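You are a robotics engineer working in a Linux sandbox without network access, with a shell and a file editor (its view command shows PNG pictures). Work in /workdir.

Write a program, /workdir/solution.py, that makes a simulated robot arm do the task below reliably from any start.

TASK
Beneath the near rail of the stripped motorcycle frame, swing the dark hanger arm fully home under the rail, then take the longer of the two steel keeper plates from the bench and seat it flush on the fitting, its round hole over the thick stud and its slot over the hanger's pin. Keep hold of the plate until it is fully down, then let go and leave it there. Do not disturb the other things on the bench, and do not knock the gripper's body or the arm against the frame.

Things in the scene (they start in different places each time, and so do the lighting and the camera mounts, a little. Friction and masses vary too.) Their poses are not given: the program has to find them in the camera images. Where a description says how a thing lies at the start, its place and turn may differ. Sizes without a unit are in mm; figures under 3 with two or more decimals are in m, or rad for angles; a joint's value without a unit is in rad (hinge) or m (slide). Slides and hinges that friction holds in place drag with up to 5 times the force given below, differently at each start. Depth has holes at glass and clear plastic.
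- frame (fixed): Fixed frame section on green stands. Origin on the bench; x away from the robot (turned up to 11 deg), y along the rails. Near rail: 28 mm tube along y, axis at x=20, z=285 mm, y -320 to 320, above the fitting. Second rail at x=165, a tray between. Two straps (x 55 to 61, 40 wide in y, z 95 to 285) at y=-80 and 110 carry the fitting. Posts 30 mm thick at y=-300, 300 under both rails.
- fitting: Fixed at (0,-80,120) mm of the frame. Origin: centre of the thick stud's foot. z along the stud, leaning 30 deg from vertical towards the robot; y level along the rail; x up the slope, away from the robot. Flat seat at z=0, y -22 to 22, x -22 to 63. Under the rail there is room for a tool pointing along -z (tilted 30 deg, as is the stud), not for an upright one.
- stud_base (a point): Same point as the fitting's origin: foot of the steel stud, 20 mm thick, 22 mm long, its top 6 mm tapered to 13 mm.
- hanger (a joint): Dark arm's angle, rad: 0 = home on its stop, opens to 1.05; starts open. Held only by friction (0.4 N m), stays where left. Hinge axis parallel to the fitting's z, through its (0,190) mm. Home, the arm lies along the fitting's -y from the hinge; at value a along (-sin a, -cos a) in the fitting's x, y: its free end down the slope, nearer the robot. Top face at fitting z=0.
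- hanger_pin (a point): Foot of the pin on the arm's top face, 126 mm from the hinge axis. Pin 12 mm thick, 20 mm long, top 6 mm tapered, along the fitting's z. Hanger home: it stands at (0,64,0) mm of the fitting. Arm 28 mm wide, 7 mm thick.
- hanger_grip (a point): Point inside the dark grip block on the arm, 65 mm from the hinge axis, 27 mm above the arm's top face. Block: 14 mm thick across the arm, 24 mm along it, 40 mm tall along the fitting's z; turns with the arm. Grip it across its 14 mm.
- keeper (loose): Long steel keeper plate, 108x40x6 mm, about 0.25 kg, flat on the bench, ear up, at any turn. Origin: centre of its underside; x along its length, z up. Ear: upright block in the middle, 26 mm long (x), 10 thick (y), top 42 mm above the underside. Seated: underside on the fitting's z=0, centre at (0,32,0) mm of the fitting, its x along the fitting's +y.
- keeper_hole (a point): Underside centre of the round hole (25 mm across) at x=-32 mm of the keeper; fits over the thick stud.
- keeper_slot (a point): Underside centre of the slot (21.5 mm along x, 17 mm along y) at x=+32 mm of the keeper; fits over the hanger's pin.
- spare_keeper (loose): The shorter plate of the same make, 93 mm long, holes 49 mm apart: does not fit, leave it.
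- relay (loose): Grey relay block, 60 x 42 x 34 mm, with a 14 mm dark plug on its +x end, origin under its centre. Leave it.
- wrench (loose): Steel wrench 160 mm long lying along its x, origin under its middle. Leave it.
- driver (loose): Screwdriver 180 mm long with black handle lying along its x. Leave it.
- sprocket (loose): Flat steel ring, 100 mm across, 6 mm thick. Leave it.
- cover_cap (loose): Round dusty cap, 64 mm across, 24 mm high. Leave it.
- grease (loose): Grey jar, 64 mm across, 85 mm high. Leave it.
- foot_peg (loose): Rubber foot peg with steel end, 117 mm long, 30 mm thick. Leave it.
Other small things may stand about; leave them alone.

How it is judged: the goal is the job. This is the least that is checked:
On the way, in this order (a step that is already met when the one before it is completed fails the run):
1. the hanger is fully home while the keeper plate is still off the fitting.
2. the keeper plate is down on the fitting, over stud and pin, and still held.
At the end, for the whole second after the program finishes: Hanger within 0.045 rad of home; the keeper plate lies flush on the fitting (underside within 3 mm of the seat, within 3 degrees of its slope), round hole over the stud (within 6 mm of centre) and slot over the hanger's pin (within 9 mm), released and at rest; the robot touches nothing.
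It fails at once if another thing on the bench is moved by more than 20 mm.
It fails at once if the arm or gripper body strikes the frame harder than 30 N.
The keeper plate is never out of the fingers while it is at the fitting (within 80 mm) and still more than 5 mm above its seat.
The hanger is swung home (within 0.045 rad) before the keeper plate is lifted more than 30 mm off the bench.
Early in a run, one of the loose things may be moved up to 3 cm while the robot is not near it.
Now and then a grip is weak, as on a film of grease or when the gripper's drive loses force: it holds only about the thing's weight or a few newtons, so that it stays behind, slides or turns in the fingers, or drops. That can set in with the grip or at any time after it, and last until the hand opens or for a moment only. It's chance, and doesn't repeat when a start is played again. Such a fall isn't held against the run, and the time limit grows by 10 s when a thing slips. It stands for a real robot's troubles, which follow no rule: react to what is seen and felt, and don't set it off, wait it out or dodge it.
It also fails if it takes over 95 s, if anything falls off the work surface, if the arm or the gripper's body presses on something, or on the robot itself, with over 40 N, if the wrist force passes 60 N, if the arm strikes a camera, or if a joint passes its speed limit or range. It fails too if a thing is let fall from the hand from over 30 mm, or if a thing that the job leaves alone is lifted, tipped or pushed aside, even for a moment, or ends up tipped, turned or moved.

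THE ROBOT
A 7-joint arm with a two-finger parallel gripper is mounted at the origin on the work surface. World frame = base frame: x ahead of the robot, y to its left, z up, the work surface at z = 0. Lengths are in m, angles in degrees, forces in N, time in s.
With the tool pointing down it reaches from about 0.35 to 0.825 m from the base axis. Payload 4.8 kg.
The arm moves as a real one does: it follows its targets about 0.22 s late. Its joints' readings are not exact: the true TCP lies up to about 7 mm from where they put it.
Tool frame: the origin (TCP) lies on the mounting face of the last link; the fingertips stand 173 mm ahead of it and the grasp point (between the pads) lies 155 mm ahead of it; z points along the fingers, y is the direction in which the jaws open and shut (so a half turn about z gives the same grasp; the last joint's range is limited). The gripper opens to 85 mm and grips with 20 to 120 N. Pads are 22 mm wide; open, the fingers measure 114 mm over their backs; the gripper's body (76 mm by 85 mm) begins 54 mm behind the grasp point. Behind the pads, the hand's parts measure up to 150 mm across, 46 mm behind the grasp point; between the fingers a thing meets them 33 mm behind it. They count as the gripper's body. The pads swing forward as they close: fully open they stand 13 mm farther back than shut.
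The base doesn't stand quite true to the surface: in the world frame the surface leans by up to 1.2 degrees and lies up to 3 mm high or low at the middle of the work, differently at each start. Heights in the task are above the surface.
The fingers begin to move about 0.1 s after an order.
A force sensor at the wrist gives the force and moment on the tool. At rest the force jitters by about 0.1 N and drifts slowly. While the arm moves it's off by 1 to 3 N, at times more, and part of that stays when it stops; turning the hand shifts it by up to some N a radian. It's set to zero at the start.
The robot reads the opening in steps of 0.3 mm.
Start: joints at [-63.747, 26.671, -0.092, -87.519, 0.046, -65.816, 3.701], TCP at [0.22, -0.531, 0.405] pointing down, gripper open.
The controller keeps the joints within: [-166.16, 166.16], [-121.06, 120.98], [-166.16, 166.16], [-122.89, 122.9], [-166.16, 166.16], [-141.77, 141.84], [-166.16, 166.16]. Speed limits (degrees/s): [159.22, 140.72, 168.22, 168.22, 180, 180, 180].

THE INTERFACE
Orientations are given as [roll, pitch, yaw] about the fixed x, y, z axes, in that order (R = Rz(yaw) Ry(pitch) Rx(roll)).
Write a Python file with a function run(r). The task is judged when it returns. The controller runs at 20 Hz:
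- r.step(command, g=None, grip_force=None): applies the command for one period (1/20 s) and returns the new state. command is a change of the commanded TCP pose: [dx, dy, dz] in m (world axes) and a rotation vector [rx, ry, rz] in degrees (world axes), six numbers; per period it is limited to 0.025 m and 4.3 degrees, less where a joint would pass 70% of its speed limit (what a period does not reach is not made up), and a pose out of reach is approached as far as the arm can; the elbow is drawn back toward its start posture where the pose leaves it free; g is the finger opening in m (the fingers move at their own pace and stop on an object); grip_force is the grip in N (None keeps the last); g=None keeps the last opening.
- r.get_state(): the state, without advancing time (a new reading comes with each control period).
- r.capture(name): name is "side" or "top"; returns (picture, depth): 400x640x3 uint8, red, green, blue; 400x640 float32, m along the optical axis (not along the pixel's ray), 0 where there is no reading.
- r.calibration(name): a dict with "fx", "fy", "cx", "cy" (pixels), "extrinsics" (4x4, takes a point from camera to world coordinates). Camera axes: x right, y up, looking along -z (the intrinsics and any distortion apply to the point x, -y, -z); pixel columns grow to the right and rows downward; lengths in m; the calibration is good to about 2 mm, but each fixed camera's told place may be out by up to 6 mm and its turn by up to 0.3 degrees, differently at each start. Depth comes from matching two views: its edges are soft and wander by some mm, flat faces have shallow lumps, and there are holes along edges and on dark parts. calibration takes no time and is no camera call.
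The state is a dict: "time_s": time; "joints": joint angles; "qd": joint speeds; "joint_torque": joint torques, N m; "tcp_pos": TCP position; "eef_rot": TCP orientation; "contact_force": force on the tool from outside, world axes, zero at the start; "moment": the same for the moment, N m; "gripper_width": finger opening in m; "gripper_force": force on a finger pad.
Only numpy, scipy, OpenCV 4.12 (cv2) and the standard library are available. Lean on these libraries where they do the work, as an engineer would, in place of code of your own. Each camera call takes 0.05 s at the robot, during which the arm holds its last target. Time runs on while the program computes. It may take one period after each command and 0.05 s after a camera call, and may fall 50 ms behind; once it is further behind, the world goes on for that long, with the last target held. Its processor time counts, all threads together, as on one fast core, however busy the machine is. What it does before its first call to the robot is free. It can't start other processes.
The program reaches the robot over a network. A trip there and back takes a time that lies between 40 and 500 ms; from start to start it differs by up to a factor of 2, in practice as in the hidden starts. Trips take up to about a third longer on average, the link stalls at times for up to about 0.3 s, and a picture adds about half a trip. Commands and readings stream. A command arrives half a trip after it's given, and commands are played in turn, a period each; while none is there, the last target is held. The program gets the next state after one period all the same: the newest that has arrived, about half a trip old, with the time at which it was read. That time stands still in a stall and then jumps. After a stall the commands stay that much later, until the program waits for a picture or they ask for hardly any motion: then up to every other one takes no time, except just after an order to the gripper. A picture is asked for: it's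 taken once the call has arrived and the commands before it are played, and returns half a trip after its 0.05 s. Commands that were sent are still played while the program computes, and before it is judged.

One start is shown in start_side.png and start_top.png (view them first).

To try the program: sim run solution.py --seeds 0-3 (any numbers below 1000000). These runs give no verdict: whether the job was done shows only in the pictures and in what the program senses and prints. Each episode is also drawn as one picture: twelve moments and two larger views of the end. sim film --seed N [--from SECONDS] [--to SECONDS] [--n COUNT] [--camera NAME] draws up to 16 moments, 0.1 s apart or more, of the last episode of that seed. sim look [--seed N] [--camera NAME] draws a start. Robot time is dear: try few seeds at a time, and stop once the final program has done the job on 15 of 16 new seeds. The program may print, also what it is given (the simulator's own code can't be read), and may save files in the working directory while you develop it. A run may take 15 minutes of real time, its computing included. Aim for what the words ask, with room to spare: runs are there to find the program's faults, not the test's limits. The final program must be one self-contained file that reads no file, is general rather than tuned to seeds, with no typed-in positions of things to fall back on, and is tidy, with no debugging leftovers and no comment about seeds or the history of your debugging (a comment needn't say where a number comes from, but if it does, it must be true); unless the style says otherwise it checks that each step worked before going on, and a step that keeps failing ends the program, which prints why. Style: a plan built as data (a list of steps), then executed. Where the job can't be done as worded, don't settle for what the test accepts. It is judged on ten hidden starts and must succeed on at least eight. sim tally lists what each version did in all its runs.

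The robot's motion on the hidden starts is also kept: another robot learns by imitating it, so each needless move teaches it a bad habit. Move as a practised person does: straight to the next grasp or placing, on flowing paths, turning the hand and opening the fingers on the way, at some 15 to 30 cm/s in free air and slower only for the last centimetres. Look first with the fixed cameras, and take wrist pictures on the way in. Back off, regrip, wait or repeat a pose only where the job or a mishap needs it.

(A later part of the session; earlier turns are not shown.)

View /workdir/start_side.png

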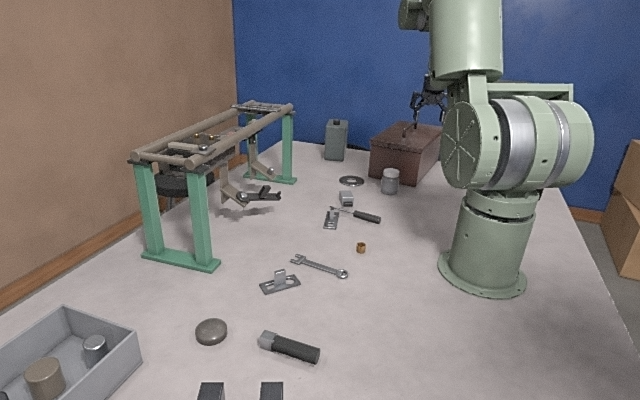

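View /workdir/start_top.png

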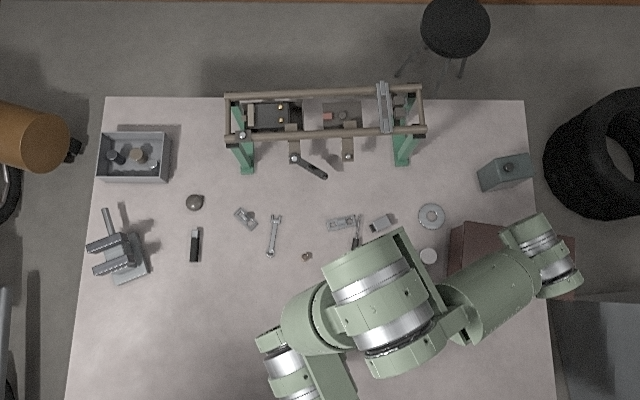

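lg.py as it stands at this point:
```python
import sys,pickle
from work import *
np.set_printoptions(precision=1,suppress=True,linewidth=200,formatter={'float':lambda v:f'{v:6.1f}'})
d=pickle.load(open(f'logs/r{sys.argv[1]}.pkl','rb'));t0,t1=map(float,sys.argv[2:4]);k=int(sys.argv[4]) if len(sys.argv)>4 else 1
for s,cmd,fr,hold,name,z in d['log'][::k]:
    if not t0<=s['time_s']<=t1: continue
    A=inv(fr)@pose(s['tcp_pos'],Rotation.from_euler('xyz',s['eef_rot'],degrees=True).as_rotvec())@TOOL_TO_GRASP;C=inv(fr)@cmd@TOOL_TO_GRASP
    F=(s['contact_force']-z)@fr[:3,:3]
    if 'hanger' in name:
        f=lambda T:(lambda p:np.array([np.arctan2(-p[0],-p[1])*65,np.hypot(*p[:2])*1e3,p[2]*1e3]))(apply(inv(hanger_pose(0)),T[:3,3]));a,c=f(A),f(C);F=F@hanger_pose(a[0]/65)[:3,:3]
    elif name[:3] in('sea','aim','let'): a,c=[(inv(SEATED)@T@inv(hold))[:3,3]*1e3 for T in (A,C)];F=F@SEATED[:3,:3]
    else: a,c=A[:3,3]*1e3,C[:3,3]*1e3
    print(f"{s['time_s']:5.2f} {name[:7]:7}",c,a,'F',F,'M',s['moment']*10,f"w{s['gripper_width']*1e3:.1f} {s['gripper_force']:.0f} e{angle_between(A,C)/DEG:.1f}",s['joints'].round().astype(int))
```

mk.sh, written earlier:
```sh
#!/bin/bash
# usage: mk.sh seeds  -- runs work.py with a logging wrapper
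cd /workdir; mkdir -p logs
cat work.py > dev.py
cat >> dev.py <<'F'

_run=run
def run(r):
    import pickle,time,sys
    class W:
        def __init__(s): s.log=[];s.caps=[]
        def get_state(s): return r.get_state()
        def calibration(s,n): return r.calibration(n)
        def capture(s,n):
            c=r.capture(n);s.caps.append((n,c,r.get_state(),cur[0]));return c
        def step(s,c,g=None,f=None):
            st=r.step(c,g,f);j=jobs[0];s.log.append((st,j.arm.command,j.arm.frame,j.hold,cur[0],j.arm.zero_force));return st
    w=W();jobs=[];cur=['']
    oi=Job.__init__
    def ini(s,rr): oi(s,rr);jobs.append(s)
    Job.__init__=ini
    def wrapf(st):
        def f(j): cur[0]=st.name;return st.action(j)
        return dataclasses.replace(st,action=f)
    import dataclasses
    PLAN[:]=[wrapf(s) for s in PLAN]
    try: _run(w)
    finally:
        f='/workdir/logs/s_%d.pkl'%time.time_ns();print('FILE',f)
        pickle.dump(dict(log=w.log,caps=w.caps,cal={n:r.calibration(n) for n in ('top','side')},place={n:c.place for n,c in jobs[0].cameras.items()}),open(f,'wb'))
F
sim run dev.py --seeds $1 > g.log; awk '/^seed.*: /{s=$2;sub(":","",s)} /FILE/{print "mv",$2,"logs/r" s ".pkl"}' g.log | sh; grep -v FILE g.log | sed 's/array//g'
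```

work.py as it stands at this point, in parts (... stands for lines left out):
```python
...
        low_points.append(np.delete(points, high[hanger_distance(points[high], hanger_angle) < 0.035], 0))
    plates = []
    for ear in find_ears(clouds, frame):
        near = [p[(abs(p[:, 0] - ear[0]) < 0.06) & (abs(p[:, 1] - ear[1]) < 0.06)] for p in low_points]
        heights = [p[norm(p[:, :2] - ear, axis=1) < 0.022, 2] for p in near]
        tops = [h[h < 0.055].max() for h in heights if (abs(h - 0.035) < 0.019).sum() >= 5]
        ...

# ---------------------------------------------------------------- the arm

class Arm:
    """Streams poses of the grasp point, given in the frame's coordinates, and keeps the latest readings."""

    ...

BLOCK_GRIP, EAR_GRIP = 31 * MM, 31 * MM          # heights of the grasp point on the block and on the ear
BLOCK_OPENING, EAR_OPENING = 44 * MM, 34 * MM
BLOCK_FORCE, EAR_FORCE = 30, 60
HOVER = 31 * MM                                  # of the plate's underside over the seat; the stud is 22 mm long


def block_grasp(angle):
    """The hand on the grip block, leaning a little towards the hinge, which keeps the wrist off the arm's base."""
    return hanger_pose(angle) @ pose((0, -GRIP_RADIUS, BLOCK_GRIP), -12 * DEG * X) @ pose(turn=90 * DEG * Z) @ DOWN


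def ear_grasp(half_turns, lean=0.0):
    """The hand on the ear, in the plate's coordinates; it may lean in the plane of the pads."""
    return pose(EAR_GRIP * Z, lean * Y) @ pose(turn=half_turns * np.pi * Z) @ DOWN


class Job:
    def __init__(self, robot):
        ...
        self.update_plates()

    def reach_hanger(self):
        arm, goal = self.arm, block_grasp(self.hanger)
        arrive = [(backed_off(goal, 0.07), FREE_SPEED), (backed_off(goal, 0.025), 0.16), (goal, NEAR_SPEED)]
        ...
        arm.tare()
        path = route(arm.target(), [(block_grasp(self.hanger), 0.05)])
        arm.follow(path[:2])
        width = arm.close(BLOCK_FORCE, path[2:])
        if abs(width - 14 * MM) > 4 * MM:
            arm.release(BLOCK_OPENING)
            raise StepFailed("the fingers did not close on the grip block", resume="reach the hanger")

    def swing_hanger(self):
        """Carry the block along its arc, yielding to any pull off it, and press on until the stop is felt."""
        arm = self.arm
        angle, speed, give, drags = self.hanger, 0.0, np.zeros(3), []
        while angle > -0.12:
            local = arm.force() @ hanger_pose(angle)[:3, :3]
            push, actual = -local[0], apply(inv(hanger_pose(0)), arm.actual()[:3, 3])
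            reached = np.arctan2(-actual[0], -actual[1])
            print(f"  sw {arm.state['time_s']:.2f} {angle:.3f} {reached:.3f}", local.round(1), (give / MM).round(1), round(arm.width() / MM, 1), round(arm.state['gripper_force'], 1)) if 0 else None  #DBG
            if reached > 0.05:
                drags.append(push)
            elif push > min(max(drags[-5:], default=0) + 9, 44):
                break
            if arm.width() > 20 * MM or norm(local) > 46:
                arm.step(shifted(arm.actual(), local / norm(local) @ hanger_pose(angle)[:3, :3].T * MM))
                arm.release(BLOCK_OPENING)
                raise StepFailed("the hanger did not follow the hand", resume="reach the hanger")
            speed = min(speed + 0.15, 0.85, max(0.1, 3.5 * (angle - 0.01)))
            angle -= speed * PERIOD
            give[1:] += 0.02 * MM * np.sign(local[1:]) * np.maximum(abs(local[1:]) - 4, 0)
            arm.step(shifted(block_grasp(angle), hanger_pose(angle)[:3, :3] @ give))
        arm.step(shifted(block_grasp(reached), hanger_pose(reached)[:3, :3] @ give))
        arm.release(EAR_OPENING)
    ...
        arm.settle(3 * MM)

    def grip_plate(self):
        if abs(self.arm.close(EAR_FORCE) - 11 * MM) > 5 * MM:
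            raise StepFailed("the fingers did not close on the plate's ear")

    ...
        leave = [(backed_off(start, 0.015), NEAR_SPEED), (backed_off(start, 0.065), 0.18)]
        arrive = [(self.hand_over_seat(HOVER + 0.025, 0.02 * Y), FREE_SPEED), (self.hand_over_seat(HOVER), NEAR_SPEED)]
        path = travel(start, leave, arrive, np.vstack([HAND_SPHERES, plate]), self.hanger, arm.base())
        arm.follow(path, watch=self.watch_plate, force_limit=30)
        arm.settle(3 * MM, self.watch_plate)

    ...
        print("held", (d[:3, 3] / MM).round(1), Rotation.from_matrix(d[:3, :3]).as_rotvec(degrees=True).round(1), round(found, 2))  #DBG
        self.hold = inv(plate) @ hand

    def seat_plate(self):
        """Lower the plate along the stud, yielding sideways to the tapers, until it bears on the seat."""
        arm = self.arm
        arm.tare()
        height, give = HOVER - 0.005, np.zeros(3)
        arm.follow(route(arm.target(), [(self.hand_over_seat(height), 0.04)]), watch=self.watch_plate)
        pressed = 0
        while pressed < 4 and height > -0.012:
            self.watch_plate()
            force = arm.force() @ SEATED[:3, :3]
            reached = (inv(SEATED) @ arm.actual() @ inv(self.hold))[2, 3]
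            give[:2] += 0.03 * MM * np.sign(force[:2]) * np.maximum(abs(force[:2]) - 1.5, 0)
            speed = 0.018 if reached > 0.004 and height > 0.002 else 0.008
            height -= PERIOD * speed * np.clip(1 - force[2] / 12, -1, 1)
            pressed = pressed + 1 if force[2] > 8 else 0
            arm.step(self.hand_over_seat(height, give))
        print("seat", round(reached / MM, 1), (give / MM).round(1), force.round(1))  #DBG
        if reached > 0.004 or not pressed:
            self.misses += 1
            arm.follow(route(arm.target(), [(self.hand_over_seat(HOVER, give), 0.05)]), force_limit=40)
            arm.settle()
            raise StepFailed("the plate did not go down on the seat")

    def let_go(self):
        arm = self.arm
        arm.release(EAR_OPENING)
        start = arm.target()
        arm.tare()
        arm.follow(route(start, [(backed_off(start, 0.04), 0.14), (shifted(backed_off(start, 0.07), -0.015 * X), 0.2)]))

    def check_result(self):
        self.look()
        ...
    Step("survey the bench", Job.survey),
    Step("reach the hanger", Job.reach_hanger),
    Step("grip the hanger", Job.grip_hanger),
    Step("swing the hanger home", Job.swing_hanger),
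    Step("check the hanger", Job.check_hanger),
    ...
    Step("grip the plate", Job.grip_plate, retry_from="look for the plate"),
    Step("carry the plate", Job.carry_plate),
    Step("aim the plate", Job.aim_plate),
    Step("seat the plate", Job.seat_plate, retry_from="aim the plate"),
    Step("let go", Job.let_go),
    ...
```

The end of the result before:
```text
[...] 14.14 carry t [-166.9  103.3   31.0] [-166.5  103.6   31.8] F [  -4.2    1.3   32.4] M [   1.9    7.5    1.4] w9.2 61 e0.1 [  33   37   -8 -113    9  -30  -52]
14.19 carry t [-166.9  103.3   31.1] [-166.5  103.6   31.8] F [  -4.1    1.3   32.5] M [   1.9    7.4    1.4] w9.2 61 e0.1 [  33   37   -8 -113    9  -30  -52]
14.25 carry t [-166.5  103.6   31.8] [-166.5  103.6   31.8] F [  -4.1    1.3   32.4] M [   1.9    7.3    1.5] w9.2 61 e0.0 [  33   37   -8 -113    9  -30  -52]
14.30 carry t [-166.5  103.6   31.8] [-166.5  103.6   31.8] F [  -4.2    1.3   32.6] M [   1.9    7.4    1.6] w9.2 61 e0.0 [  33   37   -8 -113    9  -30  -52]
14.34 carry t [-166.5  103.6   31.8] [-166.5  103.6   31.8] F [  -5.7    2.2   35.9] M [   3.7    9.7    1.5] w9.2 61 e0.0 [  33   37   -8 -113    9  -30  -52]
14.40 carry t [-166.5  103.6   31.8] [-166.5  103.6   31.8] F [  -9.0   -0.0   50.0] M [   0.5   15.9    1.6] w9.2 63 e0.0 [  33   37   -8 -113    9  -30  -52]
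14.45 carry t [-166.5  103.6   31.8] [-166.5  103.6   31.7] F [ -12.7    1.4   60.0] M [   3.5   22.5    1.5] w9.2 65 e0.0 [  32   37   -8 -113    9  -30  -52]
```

```bash
cd /workdir; cat > ed.py <<'E'
import re
class Ed:
    def __init__(s): s.s=open('work.py').read()
    def r(s,a,b):
        assert s.s.count(a)==1,(s.s.count(a),a); s.s=s.s.replace(a,b)
    def f(s,name,new):
        m=re.search(r'^( *)def '+name+r'\(.*?(?=\n+(?:\1(?:def |@|# --)|[^ \n]))',s.s,re.S|re.M); assert m,name
        s.s=s.s[:m.start()]+new.strip('\n')+s.s[m.end():]
    def w(s): open('work.py','w').write(s.s)
E
python3 - <<'E'
from ed import *
e=Ed()
e.r('''        near = [p[(abs(p[:, 0] - ear[0])''','''        if frame_distance(np.array([[*ear, 0.03]]))[0] < 0.03 or any(norm(p.place[:2] - ear) < 0.04 for p in plates):
            continue
        near = [p[(abs(p[:, 0] - ear[0])''')
e.f('follow','''
    def follow(self, path, opening=None, grip=None, watch=None, touching=0):
        """Run along a path; on meeting something, go back to where the hand just was and fail.

        During the first `touching` periods the hand is still leaving a contact.
        """
        trail = [self.actual()] * 3
        for count, T in enumerate(path):
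            self.step(T, opening, grip)
            trail.append(self.actual())
            if count >= touching and norm(self.force()) > BUMP_FORCE:
                for _ in range(8):
                    self.step(trail[-4])
                raise StepFailed("the hand met something on its way")
            if watch:
                watch()
''')
e.f('close','''
    def close(self, opening, grip, path=()):
        """Shut the fingers, while running out a last correction, until they stand still."""
        start, widths = self.width(), []
        for T in itertools.chain(path, itertools.repeat(None, 30)):
            self.step(T, opening, grip)
            widths.append(self.width())
            if T is None and widths[-1] < start - 2 * MM and np.ptp(widths[-3:]) < 0.4 * MM:
                break
        return self.width()
''')
e.r("class Arm:","BUMP_FORCE = 20\n\n\nclass Arm:")
e.r("BLOCK_FORCE, EAR_FORCE = 30, 60","""# The arm is stiff, so the pads must be able to slip before the wrist is overloaded: the block is held
# snugly by the fingers' position, without a squeeze, and the plate with the lightest grip.
BLOCK_HOLD, BLOCK_FORCE, EAR_FORCE = 15 * MM, 80, 20""")
e.f('block_grasp','''
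def block_grasp(angle):
    """The hand on the grip block.

    It leans a little towards the hinge, which keeps the wrist away from the arm's base, and is
    skewed so that the pushing pad bears on the block's outer end, where the leverage is best.
    """
    skewed = hanger_pose(angle) @ pose((0, -GRIP_RADIUS - 3 * MM, BLOCK_GRIP), 2.5 * DEG * Z)
    return skewed @ pose(turn=-12 * DEG * X) @ pose(turn=90 * DEG * Z) @ DOWN
''')
e.r("arm.close(BLOCK_FORCE, path[2:])","arm.close(BLOCK_HOLD, BLOCK_FORCE, path[2:])")
e.r('''        if abs(width - 14 * MM) > 4 * MM:''','''        if width > BLOCK_HOLD + 3 * MM:''')
e.f('swing_hanger','''
    def swing_hanger(self):
        """Carry the block along its arc, and creep the last bit until the stop is felt."""
        arm = self.arm
        angle, speed, drags = self.hanger, 0.0, [0.0]
        while True:
            x, y, _ = apply(inv(hanger_pose(0)), arm.actual()[:3, 3])
            reached = np.arctan2(-x, -y)
            push = -arm.force() @ hanger_pose(reached)[:3, 0]
            if reached > 0.04:
                drags.append(push)
            elif push > np.median(drags[-8:]) + 5 or reached < -0.025:
                break
            if norm(arm.force()) > 48 or arm.width() > BLOCK_HOLD + 6 * MM or angle < -0.16:
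                break
            speed = min(speed + 0.15, 0.85, max(0.08, 3.5 * (angle + 0.02)))
            angle -= speed * PERIOD
            arm.step(block_grasp(angle))
        arm.step(block_grasp(reached), BLOCK_OPENING)
        arm.release(BLOCK_OPENING)
''')
e.r("self.arm.close(EAR_FORCE)","self.arm.close(0.0, EAR_FORCE)")
e.r("watch=self.watch_plate, force_limit=30)","watch=self.watch_plate, touching=16)")
e.f('seat_plate','''
    def seat_plate(self):
        """Lower the plate along the stud, keeping it centred and yielding to the tapers, until it bears on the seat."""
        arm = self.arm
        arm.tare()
        arm.follow(route(arm.target(), [(self.hand_over_seat(HOVER - 0.002), 0.04)]), watch=self.watch_plate)
        height, trim, stalled = HOVER - 0.002, np.zeros(3), 0
        while stalled < 12 and height > -0.012:
            self.watch_plate()
            force = arm.force() @ SEATED[:3, :3]
            *aside, reached = (inv(SEATED) @ arm.actual() @ inv(self.hold))[:3, 3]
            if reached < 3 * MM and force[2] > 6:
                arm.step(self.hand_over_seat(reached, trim), EAR_OPENING)
                print("seat", round(reached / MM, 1), (trim / MM).round(1), force.round(1))  #DBG
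                return
            if norm(force[:2]) > 4:
                trim[:2] += PERIOD * 0.004 * force[:2] / norm(force[:2])
            elif force[2] < 4:
                trim[:2] -= PERIOD * 1.5 * np.array(aside)
            if force[2] > 14:
                height, stalled = max(height, reached), stalled + 1
            else:
                speed = np.interp(height / MM, (1, 5, 12, 15, 22, 26), (0.005, 0.02, 0.02, 0.011, 0.011, 0.02))
                height -= PERIOD * (speed if force[2] < 5 else 0.004)
            arm.step(self.hand_over_seat(height, trim))
        self.misses += 1
        arm.follow(route(arm.target(), [(self.hand_over_seat(HOVER, trim), 0.05)]), touching=16)
        arm.settle()
        raise StepFailed("the plate did not go down on the seat")
''')
e.w()
E
./mk.sh 23;  python3 lg.py 23 4.8 8.5; python3 lg.py 23 10.5 30 | awk '!/carry|reach/ || NR%3==0'
```

```text
seed 23: ran (19.53 s, 0.91 s of it while the program computed)
  peaks (forces smoothed over 0.04 s; joint_speed as a share of its limit): {'wrist_N': 50.07, 'joint_speed': 0.58}
  printed:
    [0.00] survey the bench
    frame [0.585 0.041 0.002] hanger 0.776
    plates [(([-109.1,  -74.4,   23.9]), -268, -10), (([-179.3,  117.7,   77.7]), 294, 66)]
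    [0.86] reach the hanger
    [4.56] grip the hanger
    hand [ 1.   2.9 -0.1] 0.87
    [5.40] swing the hanger home
    [7.29] check the hanger
    hand [ 1.  -1.7  0.6] 0.88
    hanger -0.006
    plates [(([-111.2,  -65.9,   22.7]), -508, -16), (([-171.9,   90.1,   80.9]), 354, 83)]
    [8.09] reach the plate
    grasp 0 0.0 0.0 0.014
    [10.50] grip the plate
    [10.95] carry the plate
    [13.04] aim the plate
    hand [ 1.2 -0.2 -0.6] 0.95
    held [9.3 0.3 0.4] [-0.  -0.  -1.1] 0.8
    [13.52] seat the plate
    seat -0.6 [ 0.4 -1.1  0. ] [ 2.5  4.6 15.2]
    [16.72] let go
    [17.88] check the result
    end [ 1.3  2.9 -1.2] [-0.  -0.3 -0.5] 0.84 0.005
    The hanger is home and the plate is seated.
seed 23 drawn, picture: /workdir/pics/film_44_23.png
1 run
 4.84 grip th [  51.8   65.4   30.4] [  48.6   64.9   31.9] F [  -0.0   -0.1    0.1] M [   1.2    2.7    1.6] w43.9 0 e0.3 [  45   35  -22 -115  -23  -22   11]
 4.90 grip th [  51.6   65.6   30.5] [  48.8   64.9   31.8] F [   0.3   -0.2    0.1] M [   1.1    2.6    1.5] w43.9 0 e0.3 [  45   35  -22 -115  -23  -22   11]
 4.94 grip th [  51.2   66.5   30.7] [  49.1   64.9   31.6] F [   0.3   -0.2    0.1] M [   1.1    2.7    1.5] w43.9 0 e0.3 [  45   35  -22 -115  -23  -22   11]
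 5.00 grip th [  50.7   67.5   30.9] [  49.7   65.0   31.5] F [  -0.1    0.2    0.0] M [   1.1    2.7    1.6] w43.9 0 e0.2 [  45   35  -22 -114  -23  -22   11]
 5.05 grip th [  50.4   67.9   31.0] [  50.0   65.2   31.4] F [  -0.1    0.1    0.0] M [   1.2    2.7    1.6] w43.5 0 e0.2 [  45   35  -22 -114  -23  -21   11]
 5.09 grip th [  50.4   68.0   31.0] [  50.1   65.3   31.3] F [  -0.1    0.1    0.0] M [   1.2    2.8    1.6] w38.1 0 e0.2 [  45   35  -22 -114  -23  -21   10]
 5.15 grip th [  50.4   68.0   31.0] [  50.0   65.6   31.3] F [   0.1    0.1    0.0] M [   1.2    2.7    1.4] w29.6 0 e0.2 [  45   35  -23 -114  -22  -21   10]
 5.20 grip th [  50.4   68.0   31.0] [  49.9   66.0   31.4] F [   0.0    0.2   -0.3] M [   1.2    2.8    1.5] w22.1 0 e0.2 [  45   35  -23 -114  -22  -21   10]
 5.25 grip th [  50.4   68.0   31.0] [  50.0   66.3   31.4] F [  -6.2   -0.2    4.0] M [   9.2   11.1    2.2] w15.6 3 e0.2 [  45   35  -23 -115  -22  -21   10]
 5.29 grip th [  50.4   68.0   31.0] [  50.3   66.3   31.4] F [  -1.9    1.7    0.8] M [   5.0    2.9    2.7] w15.0 1 e0.2 [  46   35  -23 -114  -22  -21   10]
 5.34 grip th [  50.4   68.0   31.0] [  50.3   66.7   31.5] F [  -0.4    0.7   -0.0] M [   2.2    2.7    1.8] w15.0 0 e0.1 [  46   35  -23 -114  -22  -21   10]
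 5.40 grip th [  50.4   68.0   31.0] [  50.2   67.3   31.6] F [  -2.3    2.2   -0.1] M [   7.0    2.3    3.5] w15.0 1 e0.1 [  46   35  -23 -114  -22  -21    9]
 5.45 swing t [  50.4   68.0   31.0] [  50.2   67.9   31.6] F [  -1.1    1.0   -0.2] M [   4.0    2.5    2.5] w15.0 1 e0.1 [  46   35  -23 -114  -21  -21    9]
 5.49 swing t [  49.9   68.0   31.0] [  50.2   68.4   31.6] F [  -1.0    0.8   -0.2] M [   3.5    2.6    2.3] w15.0 1 e0.4 [  46   35  -23 -114  -21  -21    9]
 5.54 swing t [  48.9   68.0   31.0] [  50.2   68.8   31.6] F [  -2.4    1.4    0.6] M [   5.9    3.4    2.9] w15.0 1 e1.2 [  46   35  -23 -114  -21  -21    9]
 5.60 swing t [  47.5   68.0   31.0] [  50.1   68.7   31.5] F [  -7.6   -3.6    4.6] M [   7.7   17.7    0.3] w15.0 4 e2.4 [  46   35  -23 -114  -21  -21    9]
 5.64 swing t [  45.5   68.0   31.0] [  49.9   68.7   31.5] F [  -7.9   -2.8    4.4] M [   8.5   16.5    0.8] w15.0 4 e3.8 [  46   35  -23 -114  -21  -21    9]
 5.69 swing t [  43.1   68.0   31.0] [  49.7   68.6   31.5] F [  -7.9   -3.6    6.4] M [   7.6   18.2    0.2] w15.0 4 e5.4 [  46   35  -24 -114  -21  -21    8]
 5.74 swing t [  40.3   68.0   31.0] [  49.2   68.6   31.5] F [  -8.1   -2.3    7.8] M [   8.5   17.2    0.5] w15.0 4 e7.2 [  46   35  -24 -114  -21  -21    7]
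 5.80 swing t [  37.6   68.0   31.0] [  47.8   68.5   31.5] F [  -8.8   -9.0    5.2] M [   4.0   25.1   -2.7] w15.0 4 e8.4 [  46   36  -24 -114  -21  -21    6]
 5.85 swing t [  34.8   68.0   31.0] [  45.5   67.9   31.6] F [  -8.5   -9.1   -0.2] M [   4.0   24.2   -2.7] w15.0 4 e9.2 [  47   36  -24 -114  -22  -21    5]
 5.89 swing t [  32.0   68.0   31.0] [  43.4   67.1   31.6] F [  -8.5   -9.9    0.7] M [   3.2   24.5   -3.1] w15.0 4 e10.0 [  47   36  -24 -114  -23  -21    5]
 5.95 swing t [  29.3   68.0   31.0] [  40.1   66.0   31.5] F [  -9.6  -10.4    1.0] M [   2.6   24.8   -3.7] w15.0 4 e10.1 [  47   36  -25 -114  -24  -21    3]
 6.00 swing t [  26.5   68.0   31.0] [  37.0   65.1   31.5] F [  -9.0  -10.2    0.6] M [   1.8   25.3   -4.4] w15.0 5 e10.4 [  47   36  -25 -114  -24  -20    2]
 6.04 swing t [  23.8   68.0   31.0] [  34.3   64.3   31.5] F [  -9.5  -10.7    0.1] M [   1.2   25.8   -4.7] w15.0 5 e10.9 [  47   36  -25 -114  -25  -20    1]
 6.09 swing t [  21.0   68.0   31.0] [  31.0   63.5   31.5] F [ -11.6  -11.8    0.5] M [  -0.3   31.0   -5.3] w15.0 6 e11.0 [  47   36  -26 -114  -26  -20   -1]
 6.15 swing t [  18.2   68.0   31.0] [  27.5   63.5   31.5] F [ -11.6  -10.6    1.5] M [   0.9   29.8   -4.5] w15.0 6 e10.7 [  48   37  -26 -114  -27  -19   -2]
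 6.20 swing t [  15.5   68.0   31.0] [  24.6   63.5   31.4] F [ -11.4   -8.5    5.5] M [   1.9   28.6   -3.9] w15.0 6 e10.8 [  48   37  -27 -115  -28  -19   -4]
 6.24 swing t [  12.7   68.0   31.0] [  22.2   63.5   31.4] F [ -12.1   -8.0    5.9] M [   2.3   27.8   -3.8] w15.0 6 e11.2 [  48   37  -27 -115  -29  -19   -5]
 6.29 swing t [  10.3   68.0   31.0] [  19.3   63.5   31.5] F [ -13.0   -7.5    3.9] M [   2.4   27.1   -3.6] w15.0 6 e10.9 [  48   37  -27 -115  -30  -18   -6]
 6.35 swing t [   8.2   68.0   31.0] [  15.8   63.5   31.5] F [ -11.7   -7.3    0.7] M [   3.0   26.1   -3.2] w15.0 6 e9.9 [  49   37  -28 -115  -31  -18   -8]
 6.40 swing t [   6.6   68.0   31.0] [  12.9   63.6   31.5] F [ -11.6   -5.8    2.3] M [   3.9   24.9   -2.7] w15.0 6 e9.1 [  49   38  -28 -115  -32  -18   -9]
 6.45 swing t [   5.2   68.0   31.0] [  10.2   63.6   31.5] F [ -12.3   -4.1    4.1] M [   5.0   24.2   -2.0] w15.0 6 e8.1 [  49   38  -29 -115  -33  -17  -11]
 6.50 swing t [   4.1   68.0   31.0] [   7.8   63.6   31.5] F [ -12.3   -3.4    5.8] M [   5.8   23.5   -1.6] w15.0 5 e7.2 [  49   38  -29 -115  -33  -17  -12]
 6.55 swing t [   3.1   68.0   31.0] [   5.7   63.6   31.5] F [ -12.4   -3.0    7.0] M [   6.2   23.2   -1.5] w15.0 5 e6.3 [  50   38  -30 -115  -34  -16  -13]
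 6.59 swing t [   2.3   68.0   31.0] [   4.2   63.7   31.4] F [ -11.8   -2.7    7.9] M [   6.5   23.0   -1.3] w15.0 5 e5.7 [  50   38  -30 -115  -34  -16  -14]
 6.65 swing t [   1.7   68.0   31.0] [   2.4   63.7   31.4] F [ -12.1   -0.7    9.7] M [   7.8   22.4   -0.6] w15.0 5 e4.7 [  50   39  -30 -115  -34  -16  -15]
 6.70 swing t [   1.2   68.0   31.0] [   1.2   63.7   31.4] F [ -11.1    0.6    9.9] M [   9.3   21.7    0.3] w15.0 5 e4.0 [  50   39  -31 -115  -35  -16  -16]
 6.74 swing t [   0.7   68.0   31.0] [   0.4   63.7   31.4] F [ -11.0    1.4    8.3] M [  10.9   21.7    1.1] w15.0 5 e3.6 [  51   39  -31 -115  -35  -15  -16]
 6.80 swing t [   0.4   68.0   31.0] [   0.0   63.6   31.4] F [ -27.5    5.9   23.7] M [  21.2   50.7   -1.3] w15.0 13 e2.9 [  51   39  -31 -115  -35  -15  -17]
 6.84 swing t [   0.1   68.0   31.0] [  -0.1   63.5   31.4] F [ -29.2    5.3   24.0] M [  19.8   53.6   -3.9] w15.0 14 e2.6 [  51   39  -31 -115  -35  -15  -18]
 6.90 swing t [   0.0   68.0   31.0] [  -0.2   63.4   31.3] F [ -36.7    7.3   27.5] M [  25.9   66.9   -8.7] w15.0 18 e1.9 [  51   39  -32 -115  -35  -15  -18]
 6.94 swing t [   0.0   68.0   31.0] [  -0.3   63.4   31.3] F [ -42.6    8.5   29.0] M [  29.6   76.3  -10.9] w15.0 20 e1.4 [  51   39  -32 -115  -35  -15  -19]
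 7.00 swing t [   0.0   68.0   31.0] [  -1.1   63.5   31.3] F [  -2.6   -3.1   -0.2] M [   2.0    4.3    0.7] w21.1 0 e0.7 [  51   40  -32 -115  -35  -15  -19]
 7.04 swing t [   0.0   68.0   31.0] [  -1.7   64.6   31.4] F [  -1.9   -3.3   -0.4] M [   1.7    3.7    0.6] w27.2 0 e0.5 [  51   40  -32 -115  -35  -15  -20]
 7.06 swing t [   0.0   68.0   31.0] [  -1.7   65.2   31.5] F [  -1.3   -3.1   -0.4] M [   1.7    3.4    0.8] w29.6 0 e0.4 [  52   40  -32 -115  -35  -15  -20]
 7.06 swing t [   0.0   68.0   31.0] [  -1.7   65.2   31.5] F [  -1.3   -3.1   -0.4] M [   1.7    3.4    0.8] w29.6 0 e0.4 [  52   40  -32 -115  -35  -15  -20]
 7.06 swing t [   0.0   68.0   31.0] [  -1.7   65.2   31.5] F [  -1.3   -3.1   -0.4] M [   1.7    3.4    0.8] w29.6 0 e0.4 [  52   40  -32 -115  -35  -15  -20]
 7.06 swing t [   0.0   68.0   31.0] [  -1.7   65.2   31.5] F [  -1.3   -3.1   -0.4] M [   1.7    3.4    0.8] w29.6 0 e0.4 [  52   40  -32 -115  -35  -15  -20]
 7.29 swing t [   0.0   68.0   31.0] [  -0.0   68.4   31.3] F [  -1.4   -3.6   -0.2] M [   1.7    3.7    0.7] w43.9 0 e0.1 [  52   40  -33 -115  -33  -14  -21]
 8.14 reach t [ -14.5   40.3  147.5] [ -14.5   40.2  147.8] F [   0.0   -0.2   -0.0] M [   1.6    3.8    0.7] w43.9 0 e0.1 [  52   41  -33 -115  -31  -14  -23]
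 8.20 reach t [ -14.6   40.3  147.6] [ -14.5   40.2  147.8] F [  -0.1   -0.2   -0.1] M [   1.7    3.7    0.7] w43.9 0 e0.1 [  52   41  -33 -115  -31  -14  -23]
 8.24 reach t [ -15.0   40.5  148.2] [ -14.5   40.2  147.9] F [  -0.1   -0.2   -0.1] M [   1.7    3.7    0.7] w43.9 0 e0.1 [  52   41  -33 -115  -31  -14  -23]
 8.30 reach t [ -15.8   40.9  149.7] [ -14.6   40.3  148.0] F [  -0.0   -0.2   -0.2] M [   1.6    3.7    0.7] w37.1 0 e0.1 [  52   41  -33 -115  -31  -14  -23]
 8.35 reach t [ -17.4   41.5  152.3] [ -14.7   40.5  148.2] F [   0.0   -0.3   -0.2] M [   1.6    3.7    0.6] w34.0 0 e0.1 [  53   41  -34 -115  -31  -14  -24]
 8.39 reach t [ -19.8   42.5  156.4] [ -14.8   40.9  148.5] F [   0.1   -0.5   -0.3] M [   1.6    3.6    0.7] w34.0 0 e0.2 [  53   41  -34 -114  -30  -14  -24]
 8.44 reach t [ -22.9   43.8  161.7] [ -15.2   41.7  148.9] F [   0.5    0.1   -0.4] M [   1.9    3.4    0.9] w34.0 0 e0.2 [  53   41  -34 -114  -30  -14  -24]
 8.49 reach t [ -26.7   45.3  167.6] [ -16.6   41.6  149.7] F [   0.5   -0.0   -0.8] M [   1.7    3.6    0.7] w34.0 0 e0.2 [  53   40  -34 -114  -30  -15  -24]
10.55 grip th [-171.9   90.1   31.0] [-171.2   91.6   32.9] F [  -0.6    0.8    2.5] M [  -0.0   -0.4    1.0] w34.0 0 e0.3 [  29   35   -5 -116    5  -29  -52]
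10.60 grip th [-171.9   90.1   31.0] [-171.5   91.5   32.5] F [  -0.7    0.9    2.3] M [  -0.0   -0.3    1.0] w34.0 0 e0.2 [  29   35   -5 -116    5  -29  -52]
10.64 grip th [-171.9   90.1   31.0] [-171.8   91.5   32.2] F [  -0.9    1.1    2.3] M [   0.0   -0.4    1.0] w34.0 0 e0.2 [  29   35   -5 -116    5  -29  -52]
10.70 grip th [-171.9   90.1   31.0] [-172.1   91.2   31.7] F [  -1.1    1.1    2.5] M [   0.1   -0.3    0.9] w28.2 0 e0.2 [  29   36   -5 -116    5  -29  -52]
10.75 grip th [-171.9   90.1   31.0] [-172.0   90.6   31.5] F [   2.9    0.4    5.1] M [  -1.6   -5.9    0.8] w20.7 1 e0.2 [  29   36   -5 -116    5  -29  -52]
10.79 grip th [-171.9   90.1   31.0] [-171.9   90.0   31.4] F [   0.6    1.9    2.9] M [   1.0   -3.4    1.0] w14.6 1 e0.1 [  29   36   -5 -116    5  -29  -52]
10.85 grip th [-171.9   90.1   31.0] [-171.8   89.2   31.3] F [  -1.0    3.9   12.3] M [   6.1   -0.8    1.0] w9.9 20 e0.2 [  29   36   -5 -116    5  -29  -52]
10.89 grip th [-171.9   90.1   31.0] [-171.8   88.9   31.3] F [  -1.0    3.2    9.2] M [   4.6    0.2    1.1] w9.9 19 e0.2 [  29   36   -5 -116    5  -29  -52]
10.95 grip th [-171.9   90.1   31.0] [-171.8   88.6   31.4] F [  -0.7    2.2    3.7] M [   2.1   -0.3    0.9] w9.9 19 e0.2 [  29   36   -5 -116    5  -29  -52]
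11.04 carry t [-171.9   90.1   31.1] [-171.9   88.5   31.4] F [   0.4    0.8    3.5] M [  -0.7   -2.0    0.8] w9.9 19 e0.2 [  29   36   -5 -116    5  -29  -52]
11.19 carry t [-171.9   90.1   34.3] [-172.4   88.8   31.4] F [  -0.1    0.3    2.4] M [  -1.0   -1.2    0.9] w9.9 19 e0.1 [  29   36   -5 -116    5  -29  -53]
11.35 carry t [-171.9   90.1   47.3] [-173.8   88.6   31.6] F [  -1.0    1.2   -1.1] M [  -0.1   -0.7    1.0] w9.9 19 e0.2 [  30   36   -6 -116    5  -29  -53]
11.49 carry t [-171.6   89.8   70.1] [-177.6   86.3   37.8] F [  -1.1    0.6   -1.7] M [  -0.2    0.0    1.1] w9.9 19 e0.9 [  30   35   -6 -116    5  -30  -53]
11.65 carry t [-165.7   82.4   94.9] [-174.0   89.1   60.6] F [  -1.0    0.8   -1.7] M [  -0.1   -0.4    1.0] w9.9 19 e2.0 [  30   32   -6 -115    5  -33  -52]
11.80 carry t [-147.4   59.6  115.6] [-163.2   87.4   88.8] F [  -0.8    1.8   -0.3] M [   0.3    0.4    0.9] w9.9 19 e5.1 [  31   29   -8 -115    4  -34  -52]
11.95 carry t [-124.0   30.6  134.5] [-144.5   73.1  114.5] F [  -0.4    1.4   -1.3] M [   0.6    0.6    0.9] w9.9 20 e7.5 [  32   26  -10 -116    3  -33  -54]
12.10 carry t [-100.5    1.4  153.4] [-125.3   46.1  133.9] F [  -1.4    1.2   -2.7] M [  -0.1    2.8    0.8] w9.9 19 e8.5 [  33   24  -14 -118    0  -28  -55]
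12.25 carry t [ -77.4  -26.9  171.5] [-103.4   17.6  153.1] F [  -1.6    1.1   -1.6] M [   0.2    4.4    0.8] w9.9 19 e8.6 [  35   22  -19 -120   -1  -22  -59]
12.39 carry t [ -58.2  -44.6  181.0] [ -82.2   -9.1  170.3] F [  -0.6   -0.9   -2.0] M [  -0.3    5.5    0.5] w9.9 19 e6.6 [  37   22  -25 -121    1  -17  -65]
12.54 carry t [ -44.4  -48.0  178.9] [ -62.9  -28.8  184.2] F [   0.6   -1.2   -2.2] M [  -0.7    6.3    0.2] w9.9 19 e2.8 [  37   22  -28 -122    4  -12  -71]
12.69 carry t [ -34.5  -48.0  175.1] [ -50.0  -39.9  187.1] F [   0.5   -0.9   -2.6] M [  -0.2    6.6    0.3] w9.5 19 e0.9 [  36   22  -28 -122    5  -10  -74]
12.78 carry t [ -31.1  -48.0  173.8] [ -45.4  -45.0  183.2] F [  -0.6   -1.2   -2.8] M [  -0.1    7.4    0.2] w9.5 19 e0.6 [  34   23  -27 -122    5   -9  -75]
12.99 carry t [ -31.0  -48.0  173.7] [ -34.5  -47.8  174.6] F [   0.3    0.1   -3.6] M [   0.4    6.9    0.6] w9.5 19 e0.2 [  32   25  -26 -121    5   -8  -77]
13.57 seat th [   9.1   -0.4   30.2] [   9.1   -0.2   30.4] F [   0.0   -0.2   -0.1] M [   0.4    7.2    0.6] w9.5 19 e0.1 [  31   25  -26 -120    6   -8  -77]
13.62 seat th [   8.8   -0.4   30.2] [   9.1   -0.3   30.4] F [   0.1    0.0   -0.2] M [   0.4    7.2    0.7] w9.5 19 e0.1 [  31   25  -26 -120    6   -8  -77]
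13.68 seat th [   7.8   -0.4   30.0] [   9.0   -0.3   30.3] F [   0.1   -0.0   -0.1] M [   0.5    7.1    0.7] w9.5 19 e0.1 [  31   25  -26 -120    6   -8  -77]
13.72 seat th [   6.1   -0.3   29.8] [   8.9   -0.3   30.3] F [   0.2    0.1   -0.2] M [   0.5    7.1    0.8] w9.5 19 e0.3 [  31   25  -26 -120    6   -8  -77]
13.78 seat th [   4.1   -0.2   29.5] [   8.6   -0.3   30.1] F [   0.3   -0.0   -0.2] M [   0.5    7.2    0.7] w9.5 19 e0.5 [  31   25  -26 -120    6   -8  -77]
13.82 seat th [   2.2   -0.1   29.3] [   8.1   -0.5   29.9] F [   0.4   -0.1   -0.3] M [   0.6    7.2    0.7] w9.5 19 e0.6 [  31   25  -25 -120    6   -8  -78]
13.88 seat th [   0.8   -0.0   29.1] [   7.3   -1.0   29.8] F [  -0.2   -0.4   -0.1] M [   0.6    7.3    0.7] w9.5 19 e0.6 [  31   25  -25 -120    6   -8  -78]
13.92 seat th [   0.2   -0.0   29.0] [   6.4   -1.6   29.7] F [  -0.1    0.1   -0.1] M [   0.5    7.2    0.8] w9.5 19 e0.6 [  31   25  -25 -120    6   -8  -78]
13.97 seat th [  -0.0    0.0   29.0] [   5.3   -2.5   29.6] F [   0.4   -0.1   -0.1] M [   0.4    7.2    0.7] w9.5 19 e0.5 [  30   25  -25 -120    6   -8  -79]
14.03 seat th [  -0.0    0.0   29.0] [   3.9   -3.6   29.8] F [   0.0   -0.4    0.0] M [   0.3    7.1    0.6] w9.5 19 e0.4 [  30   24  -25 -120    6   -8  -79]
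14.07 seat th [  -0.4    0.2   28.0] [   3.1   -4.3   30.0] F [   0.4   -0.3   -0.4] M [   0.3    7.1    0.4] w9.5 19 e0.5 [  30   24  -25 -120    6   -8  -79]
14.12 seat th [  -0.7    0.5   27.0] [   2.3   -5.1   30.2] F [   0.4   -0.0    0.0] M [   0.3    7.1    0.5] w9.5 19 e0.5 [  29   24  -25 -120    6   -8  -80]
14.17 seat th [  -0.9    0.8   26.0] [   1.7   -5.6   30.2] F [   0.5   -0.3    0.2] M [   0.3    7.1    0.4] w9.5 19 e0.5 [  29   24  -25 -120    6   -8  -80]
14.22 seat th [  -1.1    1.2   25.0] [   1.4   -5.9   29.9] F [   0.4   -0.5   -0.2] M [   0.4    6.8    0.5] w9.5 19 e0.5 [  29   24  -24 -120    6   -8  -80]
14.27 seat th [  -1.2    1.6   24.1] [   1.2   -5.5   29.5] F [   0.4   -0.1   -0.4] M [   0.4    7.0    0.5] w9.5 19 e0.5 [  29   24  -24 -120    6   -8  -80]
14.32 seat th [  -1.3    2.0   23.3] [   0.9   -4.5   29.0] F [   0.4    0.0   -0.4] M [   0.5    7.3    0.6] w9.5 19 e0.5 [  29   24  -24 -121    6   -7  -80]
14.38 seat th [  -1.4    2.4   22.6] [   0.7   -3.6   28.5] F [   0.1   -0.0   -0.2] M [   0.5    7.4    0.6] w9.5 19 e0.5 [  29   24  -24 -121    7   -7  -81]
14.43 seat th [  -1.5    2.8   22.0] [   0.4   -2.8   27.9] F [   0.1   -0.3   -0.1] M [   0.5    7.3    0.5] w9.5 19 e0.5 [  28   24  -24 -121    7   -7  -81]
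14.47 seat th [  -1.5    3.0   21.5] [   0.1   -2.1   27.2] F [   0.2   -0.1   -0.1] M [   0.4    7.3    0.6] w9.5 19 e0.5 [  28   24  -24 -121    7   -7  -81]
14.52 seat th [  -1.6    3.2   20.9] [  -0.2   -1.2   26.1] F [   0.2   -0.6    0.2] M [   0.5    7.3    0.5] w9.5 19 e0.4 [  28   24  -24 -121    7   -7  -81]
14.57 seat th [  -1.6    3.4   20.4] [  -0.6   -0.1   24.8] F [   0.4   -0.2    0.0] M [   0.4    7.2    0.6] w9.5 19 e0.3 [  28   25  -24 -121    7   -7  -81]
14.62 seat th [  -1.6    3.5   19.8] [  -0.9    0.7   23.8] F [   0.3    0.1   -0.0] M [   0.5    7.3    0.6] w9.5 19 e0.2 [  28   25  -24 -121    7   -7  -81]
14.68 seat th [  -1.5    3.5   19.3] [  -1.2    1.8   22.5] F [   0.1   -0.3    0.0] M [   0.5    7.2    0.5] w9.5 19 e0.1 [  28   25  -24 -121    7   -7  -81]
14.72 seat th [  -1.5    3.4   18.7] [  -1.3    2.5   21.6] F [   0.1   -0.0   -0.3] M [   0.4    7.2    0.5] w9.5 19 e0.1 [  28   25  -23 -121    7   -7  -82]
14.77 seat th [  -1.4    3.3   18.2] [  -1.4    2.9   20.9] F [   0.1    0.2   -0.5] M [   0.3    7.2    0.6] w9.5 19 e0.1 [  28   25  -23 -121    8   -7  -82]
14.82 seat th [  -1.3    3.1   17.6] [  -1.4    3.2   20.2] F [   0.2   -0.5   -0.1] M [   0.5    7.2    0.6] w9.5 19 e0.1 [  28   25  -23 -121    8   -6  -82]
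14.87 seat th [  -1.2    2.9   17.1] [  -1.5    3.4   19.7] F [   0.1   -0.6   -0.1] M [   0.5    7.1    0.6] w9.5 19 e0.1 [  28   25  -23 -121    8   -6  -82]
14.92 seat th [  -1.1    2.7   16.5] [  -1.5    3.5   19.3] F [   0.2   -0.5   -0.0] M [   0.4    7.1    0.6] w9.5 19 e0.1 [  28   25  -23 -121    8   -6  -82]
14.97 seat th [  -0.9    2.4   16.0] [  -1.5    3.7   18.8] F [  -0.1   -0.4   -0.3] M [   0.5    7.1    0.6] w9.5 19 e0.1 [  28   25  -23 -121    8   -6  -82]
15.02 seat th [  -0.8    2.1   15.4] [  -1.5    3.9   18.4] F [   0.0   -0.5   -0.2] M [   0.4    7.1    0.5] w9.5 19 e0.1 [  28   25  -23 -121    8   -6  -82]
15.07 seat th [  -0.7    1.9   14.9] [  -1.6    4.2   17.8] F [   0.3   -0.8    0.3] M [   0.6    6.2    0.9] w9.5 19 e0.1 [  27   26  -23 -121    8   -6  -82]
15.12 seat th [  -0.6    1.6   14.3] [  -1.6    4.4   17.4] F [   1.2   -2.4    1.9] M [   1.5    2.7    2.1] w9.5 19 e0.2 [  27   26  -23 -121    8   -6  -82]
15.17 seat th [  -0.5    1.3   13.6] [  -1.6    4.5   16.8] F [   3.5   -5.0    4.5] M [   3.7   -3.5    4.3] w9.5 20 e0.2 [  27   26  -23 -121    8   -6  -82]
15.22 seat th [  -0.4    0.9   12.9] [  -1.5    4.6   16.1] F [   5.6   -9.4    9.5] M [   6.0  -13.8    6.9] w9.5 21 e0.1 [  27   26  -23 -121    8   -6  -82]
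15.28 seat th [  -0.2    0.8   12.0] [  -1.4    4.4   15.5] F [   6.0  -10.2   10.4] M [   6.7  -16.1    7.4] w9.5 21 e0.1 [  27   26  -23 -121    8   -6  -82]
15.32 seat th [  -0.1    0.6   11.8] [  -1.2    4.1   14.9] F [   5.1   -9.0    2.0] M [   7.0  -11.9    6.9] w9.5 20 e0.1 [  27   26  -23 -121    8   -6  -82]
15.37 seat th [  -0.0    0.4   11.6] [  -1.0    4.0   14.4] F [   3.9   -9.2    3.6] M [   4.9  -12.8    5.5] w9.5 20 e0.2 [  27   26  -23 -121    8   -6  -82]
15.43 seat th [   0.1    0.2   10.6] [  -0.9    3.8   13.7] F [   4.2   -9.8    4.3] M [   5.3  -13.7    5.4] w9.5 20 e0.2 [  27   26  -23 -121    8   -6  -82]
15.47 seat th [   0.1    0.1    9.6] [  -0.9    3.6   13.1] F [   3.2   -7.6    3.5] M [   4.4   -9.3    4.0] w9.5 20 e0.2 [  27   26  -23 -121    8   -6  -83]
15.52 seat th [   0.2   -0.1    8.6] [  -0.9    3.5   12.6] F [   3.1   -8.2    2.0] M [   3.1   -9.7    3.2] w9.5 20 e0.2 [  27   26  -23 -121    8   -6  -83]
15.57 seat th [   0.3   -0.3    7.6] [  -1.0    3.4   11.8] F [   3.0   -7.5    1.6] M [   3.2   -9.0    3.2] w9.5 20 e0.2 [  27   26  -22 -121    8   -6  -83]
15.62 seat th [   0.4   -0.5    6.6] [  -0.9    3.4   11.0] F [   2.5   -6.8    1.6] M [   2.8   -7.8    2.7] w9.5 20 e0.2 [  27   26  -22 -121    9   -6  -83]
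15.67 seat th [   0.4   -0.7    5.6] [  -0.9    3.4   10.3] F [   2.2   -6.4    1.4] M [   2.5   -6.8    2.3] w9.5 20 e0.2 [  27   26  -22 -121    9   -6  -83]
15.72 seat th [   0.5   -0.9    4.6] [  -0.8    3.3    9.3] F [   2.0   -5.8    1.4] M [   2.2   -5.5    2.0] w9.5 20 e0.2 [  26   27  -22 -121    9   -6  -83]
15.78 seat th [   0.6   -1.1    3.7] [  -0.8    3.3    8.3] F [   1.5   -5.4    1.1] M [   1.8   -4.2    1.8] w9.5 20 e0.2 [  26   27  -22 -120    9   -6  -83]
15.82 seat th [   0.6   -1.2    2.9] [  -0.8    3.2    7.5] F [   1.2   -3.4    0.8] M [   1.2   -0.2    0.9] w9.5 20 e0.3 [  26   27  -22 -120    9   -6  -83]
15.88 seat th [   0.7   -1.4    2.3] [  -0.7    3.1    6.3] F [   0.0   -0.6    0.1] M [   0.4    6.3    0.5] w9.5 20 e0.3 [  26   27  -22 -120    9   -6  -83]
15.93 seat th [   0.7   -1.7    1.8] [  -0.6    2.6    5.3] F [   0.0    0.1    0.2] M [   0.5    7.3    0.6] w9.5 20 e0.3 [  26   27  -22 -120    9   -6  -83]
15.97 seat th [   0.8   -1.9    1.4] [  -0.4    1.8    4.3] F [   0.5    0.0   -0.1] M [   0.4    7.1    0.6] w9.5 20 e0.3 [  26   27  -22 -120    9   -6  -83]
16.02 seat th [   0.8   -2.1    1.1] [  -0.1    1.0    3.5] F [   0.3   -0.2   -0.6] M [   0.4    7.0    0.6] w9.5 20 e0.2 [  26   27  -22 -120    9   -5  -83]
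16.07 seat th [   0.9   -2.2    0.8] [   0.1    0.2    2.9] F [   0.1   -0.3   -0.1] M [   0.5    7.0    0.5] w9.5 20 e0.2 [  26   27  -21 -120    9   -5  -83]
16.12 seat th [   0.9   -2.3    0.6] [   0.3   -0.5    2.4] F [   0.1   -0.6   -0.1] M [   0.5    7.1    0.6] w9.5 20 e0.1 [  26   27  -21 -120    9   -5  -83]
16.17 seat th [   0.9   -2.3    0.3] [   0.4   -1.0    2.1] F [   0.3   -0.3   -0.3] M [   0.5    7.0    0.6] w9.5 20 e0.1 [  25   27  -21 -120    9   -5  -83]
16.22 seat th [   0.9   -2.3    0.1] [   0.5   -1.5    1.8] F [   0.2   -0.0    0.0] M [   0.5    8.1    0.3] w9.5 20 e0.1 [  25   27  -21 -120    9   -5  -83]
16.27 seat th [   0.8   -2.2   -0.2] [   0.6   -1.6    1.5] F [  -0.1    2.0    0.3] M [   1.1   12.0   -0.2] w9.5 20 e0.1 [  25   27  -21 -120    9   -5  -83]
16.32 seat th [   0.8   -2.1   -0.4] [   0.7   -1.6    1.3] F [  -0.1    2.2    0.3] M [   1.1   11.8   -0.0] w9.5 20 e0.1 [  25   28  -21 -120    9   -5  -83]
16.38 seat th [   0.7   -2.0   -0.7] [   0.7   -1.6    1.1] F [   0.0    2.4    0.3] M [   1.0   12.1    0.0] w9.5 20 e0.1 [  25   28  -21 -120    9   -5  -84]
16.42 seat th [   0.7   -1.9   -0.9] [   0.7   -1.8    0.9] F [  -0.1    4.0    0.8] M [   1.6   15.8   -0.6] w9.5 20 e0.1 [  25   28  -21 -120    9   -5  -84]
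16.47 seat th [   0.6   -1.7   -1.2] [   0.8   -1.8    0.6] F [   0.2    3.6    0.5] M [   1.8   15.2   -0.4] w9.5 20 e0.1 [  25   28  -21 -120    9   -5  -84]
16.52 seat th [   0.6   -1.6   -1.4] [   0.8   -1.8    0.3] F [  -0.0    3.8    0.7] M [   1.9   15.4   -0.3] w9.5 20 e0.1 [  25   28  -21 -120    9   -5  -84]
16.57 seat th [   0.5   -1.5   -1.7] [   0.7   -1.8    0.0] F [   0.2    3.8    0.6] M [   2.0   15.5   -0.4] w9.5 20 e0.1 [  25   28  -21 -120    9   -5  -84]
16.62 seat th [   0.5   -1.3   -1.9] [   0.7   -1.8   -0.3] F [   0.3    3.8    0.6] M [   2.0   15.4   -0.3] w9.5 20 e0.1 [  25   28  -21 -120   10   -5  -84]
16.68 seat th [   0.4   -1.2   -2.2] [   0.7   -1.8   -0.6] F [   2.5    4.6   15.2] M [   5.3   16.1    1.3] w9.5 22 e0.1 [  25   28  -21 -120   10   -5  -84]
16.72 seat th [   0.4   -1.1   -2.4] [   0.7   -1.8   -0.7] F [   5.3    6.3   52.2] M [  11.0   18.7    4.4] w9.5 27 e0.1 [  25   28  -21 -120   10   -5  -84]
16.77 let go  [   0.4   -1.1   -0.6] [   0.7   -1.8   -0.7] F [   6.0    7.6   56.6] M [  13.0   21.0    5.2] w9.5 28 e0.1 [  25   28  -21 -120   10   -5  -84]
16.82 let go  [   0.4   -1.1   -0.6] [   0.7   -1.8   -0.7] F [   4.4    7.0   53.1] M [  10.3   20.2    3.7] w9.5 27 e0.1 [  25   28  -21 -120   10   -5  -84]
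16.87 let go  [   0.4   -1.1   -0.6] [   0.8   -2.3   -0.8] F [   0.0    0.9    2.3] M [   0.7    9.5    0.3] w14.3 2 e0.1 [  25   28  -21 -120   10   -5  -84]
16.93 let go  [   0.4   -1.1   -0.6] [   0.8   -2.5   -0.8] F [   0.5   -2.1    2.8] M [   0.4    3.6    0.6] w23.1 0 e0.2 [  25   28  -21 -120   10   -5  -84]
16.97 let go  [   0.4   -1.1   -0.6] [   0.8   -2.4   -0.8] F [   0.3   -2.0    2.9] M [   0.2    3.7    0.6] w29.2 0 e0.2 [  25   28  -21 -120   10   -5  -84]
17.02 let go  [   0.4   -1.1   -0.6] [   0.9   -2.4   -0.8] F [   0.1    0.2   -0.2] M [   0.3    3.9    0.6] w34.0 0 e0.2 [  25   28  -21 -120   10   -5  -84]
17.07 let go  [   0.4   -1.1   -0.4] [   0.9   -2.3   -0.8] F [   0.0    0.2   -0.1] M [   0.3    3.9    0.6] w34.0 0 e0.2 [  25   28  -21 -120   10   -5  -84]
17.12 let go  [   0.4   -1.1    0.2] [   0.9   -2.3   -0.8] F [  -0.1    0.1   -0.0] M [   0.3    3.9    0.5] w34.0 0 e0.2 [  25   28  -21 -120   10   -5  -84]
17.17 let go  [   0.4   -1.1    1.7] [   0.9   -2.3   -0.8] F [  -0.1    0.2    0.0] M [   0.3    3.9    0.6] w34.0 0 e0.2 [  25   28  -21 -120   10   -5  -84]
17.23 let go  [   0.4   -1.1    4.5] [   0.9   -2.2   -0.8] F [   0.3    0.2   -0.2] M [   0.5    3.9    0.7] w34.0 0 e0.2 [  25   28  -21 -120   10   -5  -84]
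17.27 let go  [   0.4   -1.1    8.7] [   0.5   -2.3   -0.7] F [   0.1    0.3   -0.5] M [   0.4    3.8    0.6] w34.0 0 e0.2 [  25   28  -21 -120   10   -5  -84]
17.32 let go  [   0.4   -1.1   14.2] [  -0.2   -1.9   -0.2] F [  -0.1    0.1   -0.5] M [   0.2    3.7    0.7] w34.0 0 e0.1 [  25   28  -21 -120   10   -5  -84]
17.37 let go  [   0.4   -0.9   20.7] [  -1.0   -0.7    1.2] F [  -0.1   -0.1   -0.7] M [   0.3    4.1    0.6] w34.0 0 e0.1 [  26   28  -22 -120   10   -5  -84]
17.42 let go  [   0.4   -0.5   27.9] [  -1.4   -0.0    3.7] F [  -0.3   -0.3   -1.1] M [   0.2    4.0    0.6] w34.0 0 e0.3 [  26   27  -22 -120   10   -6  -84]
17.48 let go  [   0.4    0.3   35.5] [  -1.4   -0.2    8.4] F [  -0.8   -0.1   -0.8] M [   0.3    4.0    0.5] w34.0 0 e0.3 [  27   27  -23 -120   10   -6  -84]
17.52 let go  [   0.4    1.8   43.6] [  -1.0   -0.9   13.0] F [  -0.8    0.5   -1.3] M [   0.3    3.9    0.5] w34.0 0 e0.2 [  28   27  -23 -120   10   -7  -84]
17.57 let go  [   0.4    3.8   51.8] [  -0.2   -2.3   19.6] F [  -0.8   -0.5   -0.6] M [   0.3    3.9    0.6] w34.0 0 e0.1 [  29   26  -24 -120   10   -7  -84]
17.62 let go  [   0.4    6.1   59.6] [   0.9   -3.9   27.1] F [  -0.5   -0.7    0.1] M [   0.3    3.8    0.6] w34.0 0 e0.3 [  30   25  -25 -120   10   -8  -84]
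17.67 let go  [   0.4    8.2   66.2] [   2.0   -5.5   35.0] F [  -0.1   -0.3   -0.1] M [   0.3    3.8    0.7] w34.0 0 e0.5 [  31   24  -27 -120   10   -9  -83]
17.72 let go  [   0.4    9.9   71.3] [   2.9   -6.3   43.1] F [   0.1   -0.9   -0.9] M [   0.3    3.6    0.7] w34.0 0 e0.8 [  33   24  -28 -120   10   -9  -83]
17.77 let go  [   0.4   11.0   74.5] [   3.5   -5.7   51.0] F [   0.2   -0.8   -1.0] M [   0.3    3.7    0.7] w34.0 0 e1.0 [  34   23  -29 -120   10  -10  -83]
17.82 let go  [   0.4   11.6   76.2] [   3.9   -4.1   59.4] F [   0.6    0.2    0.8] M [   0.4    4.1    0.6] w34.0 0 e1.1 [  36   22  -31 -120   10  -11  -82]
17.88 let go  [   0.4   11.8   76.8] [   4.1   -2.5   65.5] F [   0.1    0.8   -0.4] M [   0.2    4.0    0.6] w34.0 0 e1.1 [  38   22  -32 -120   10  -11  -82]
```

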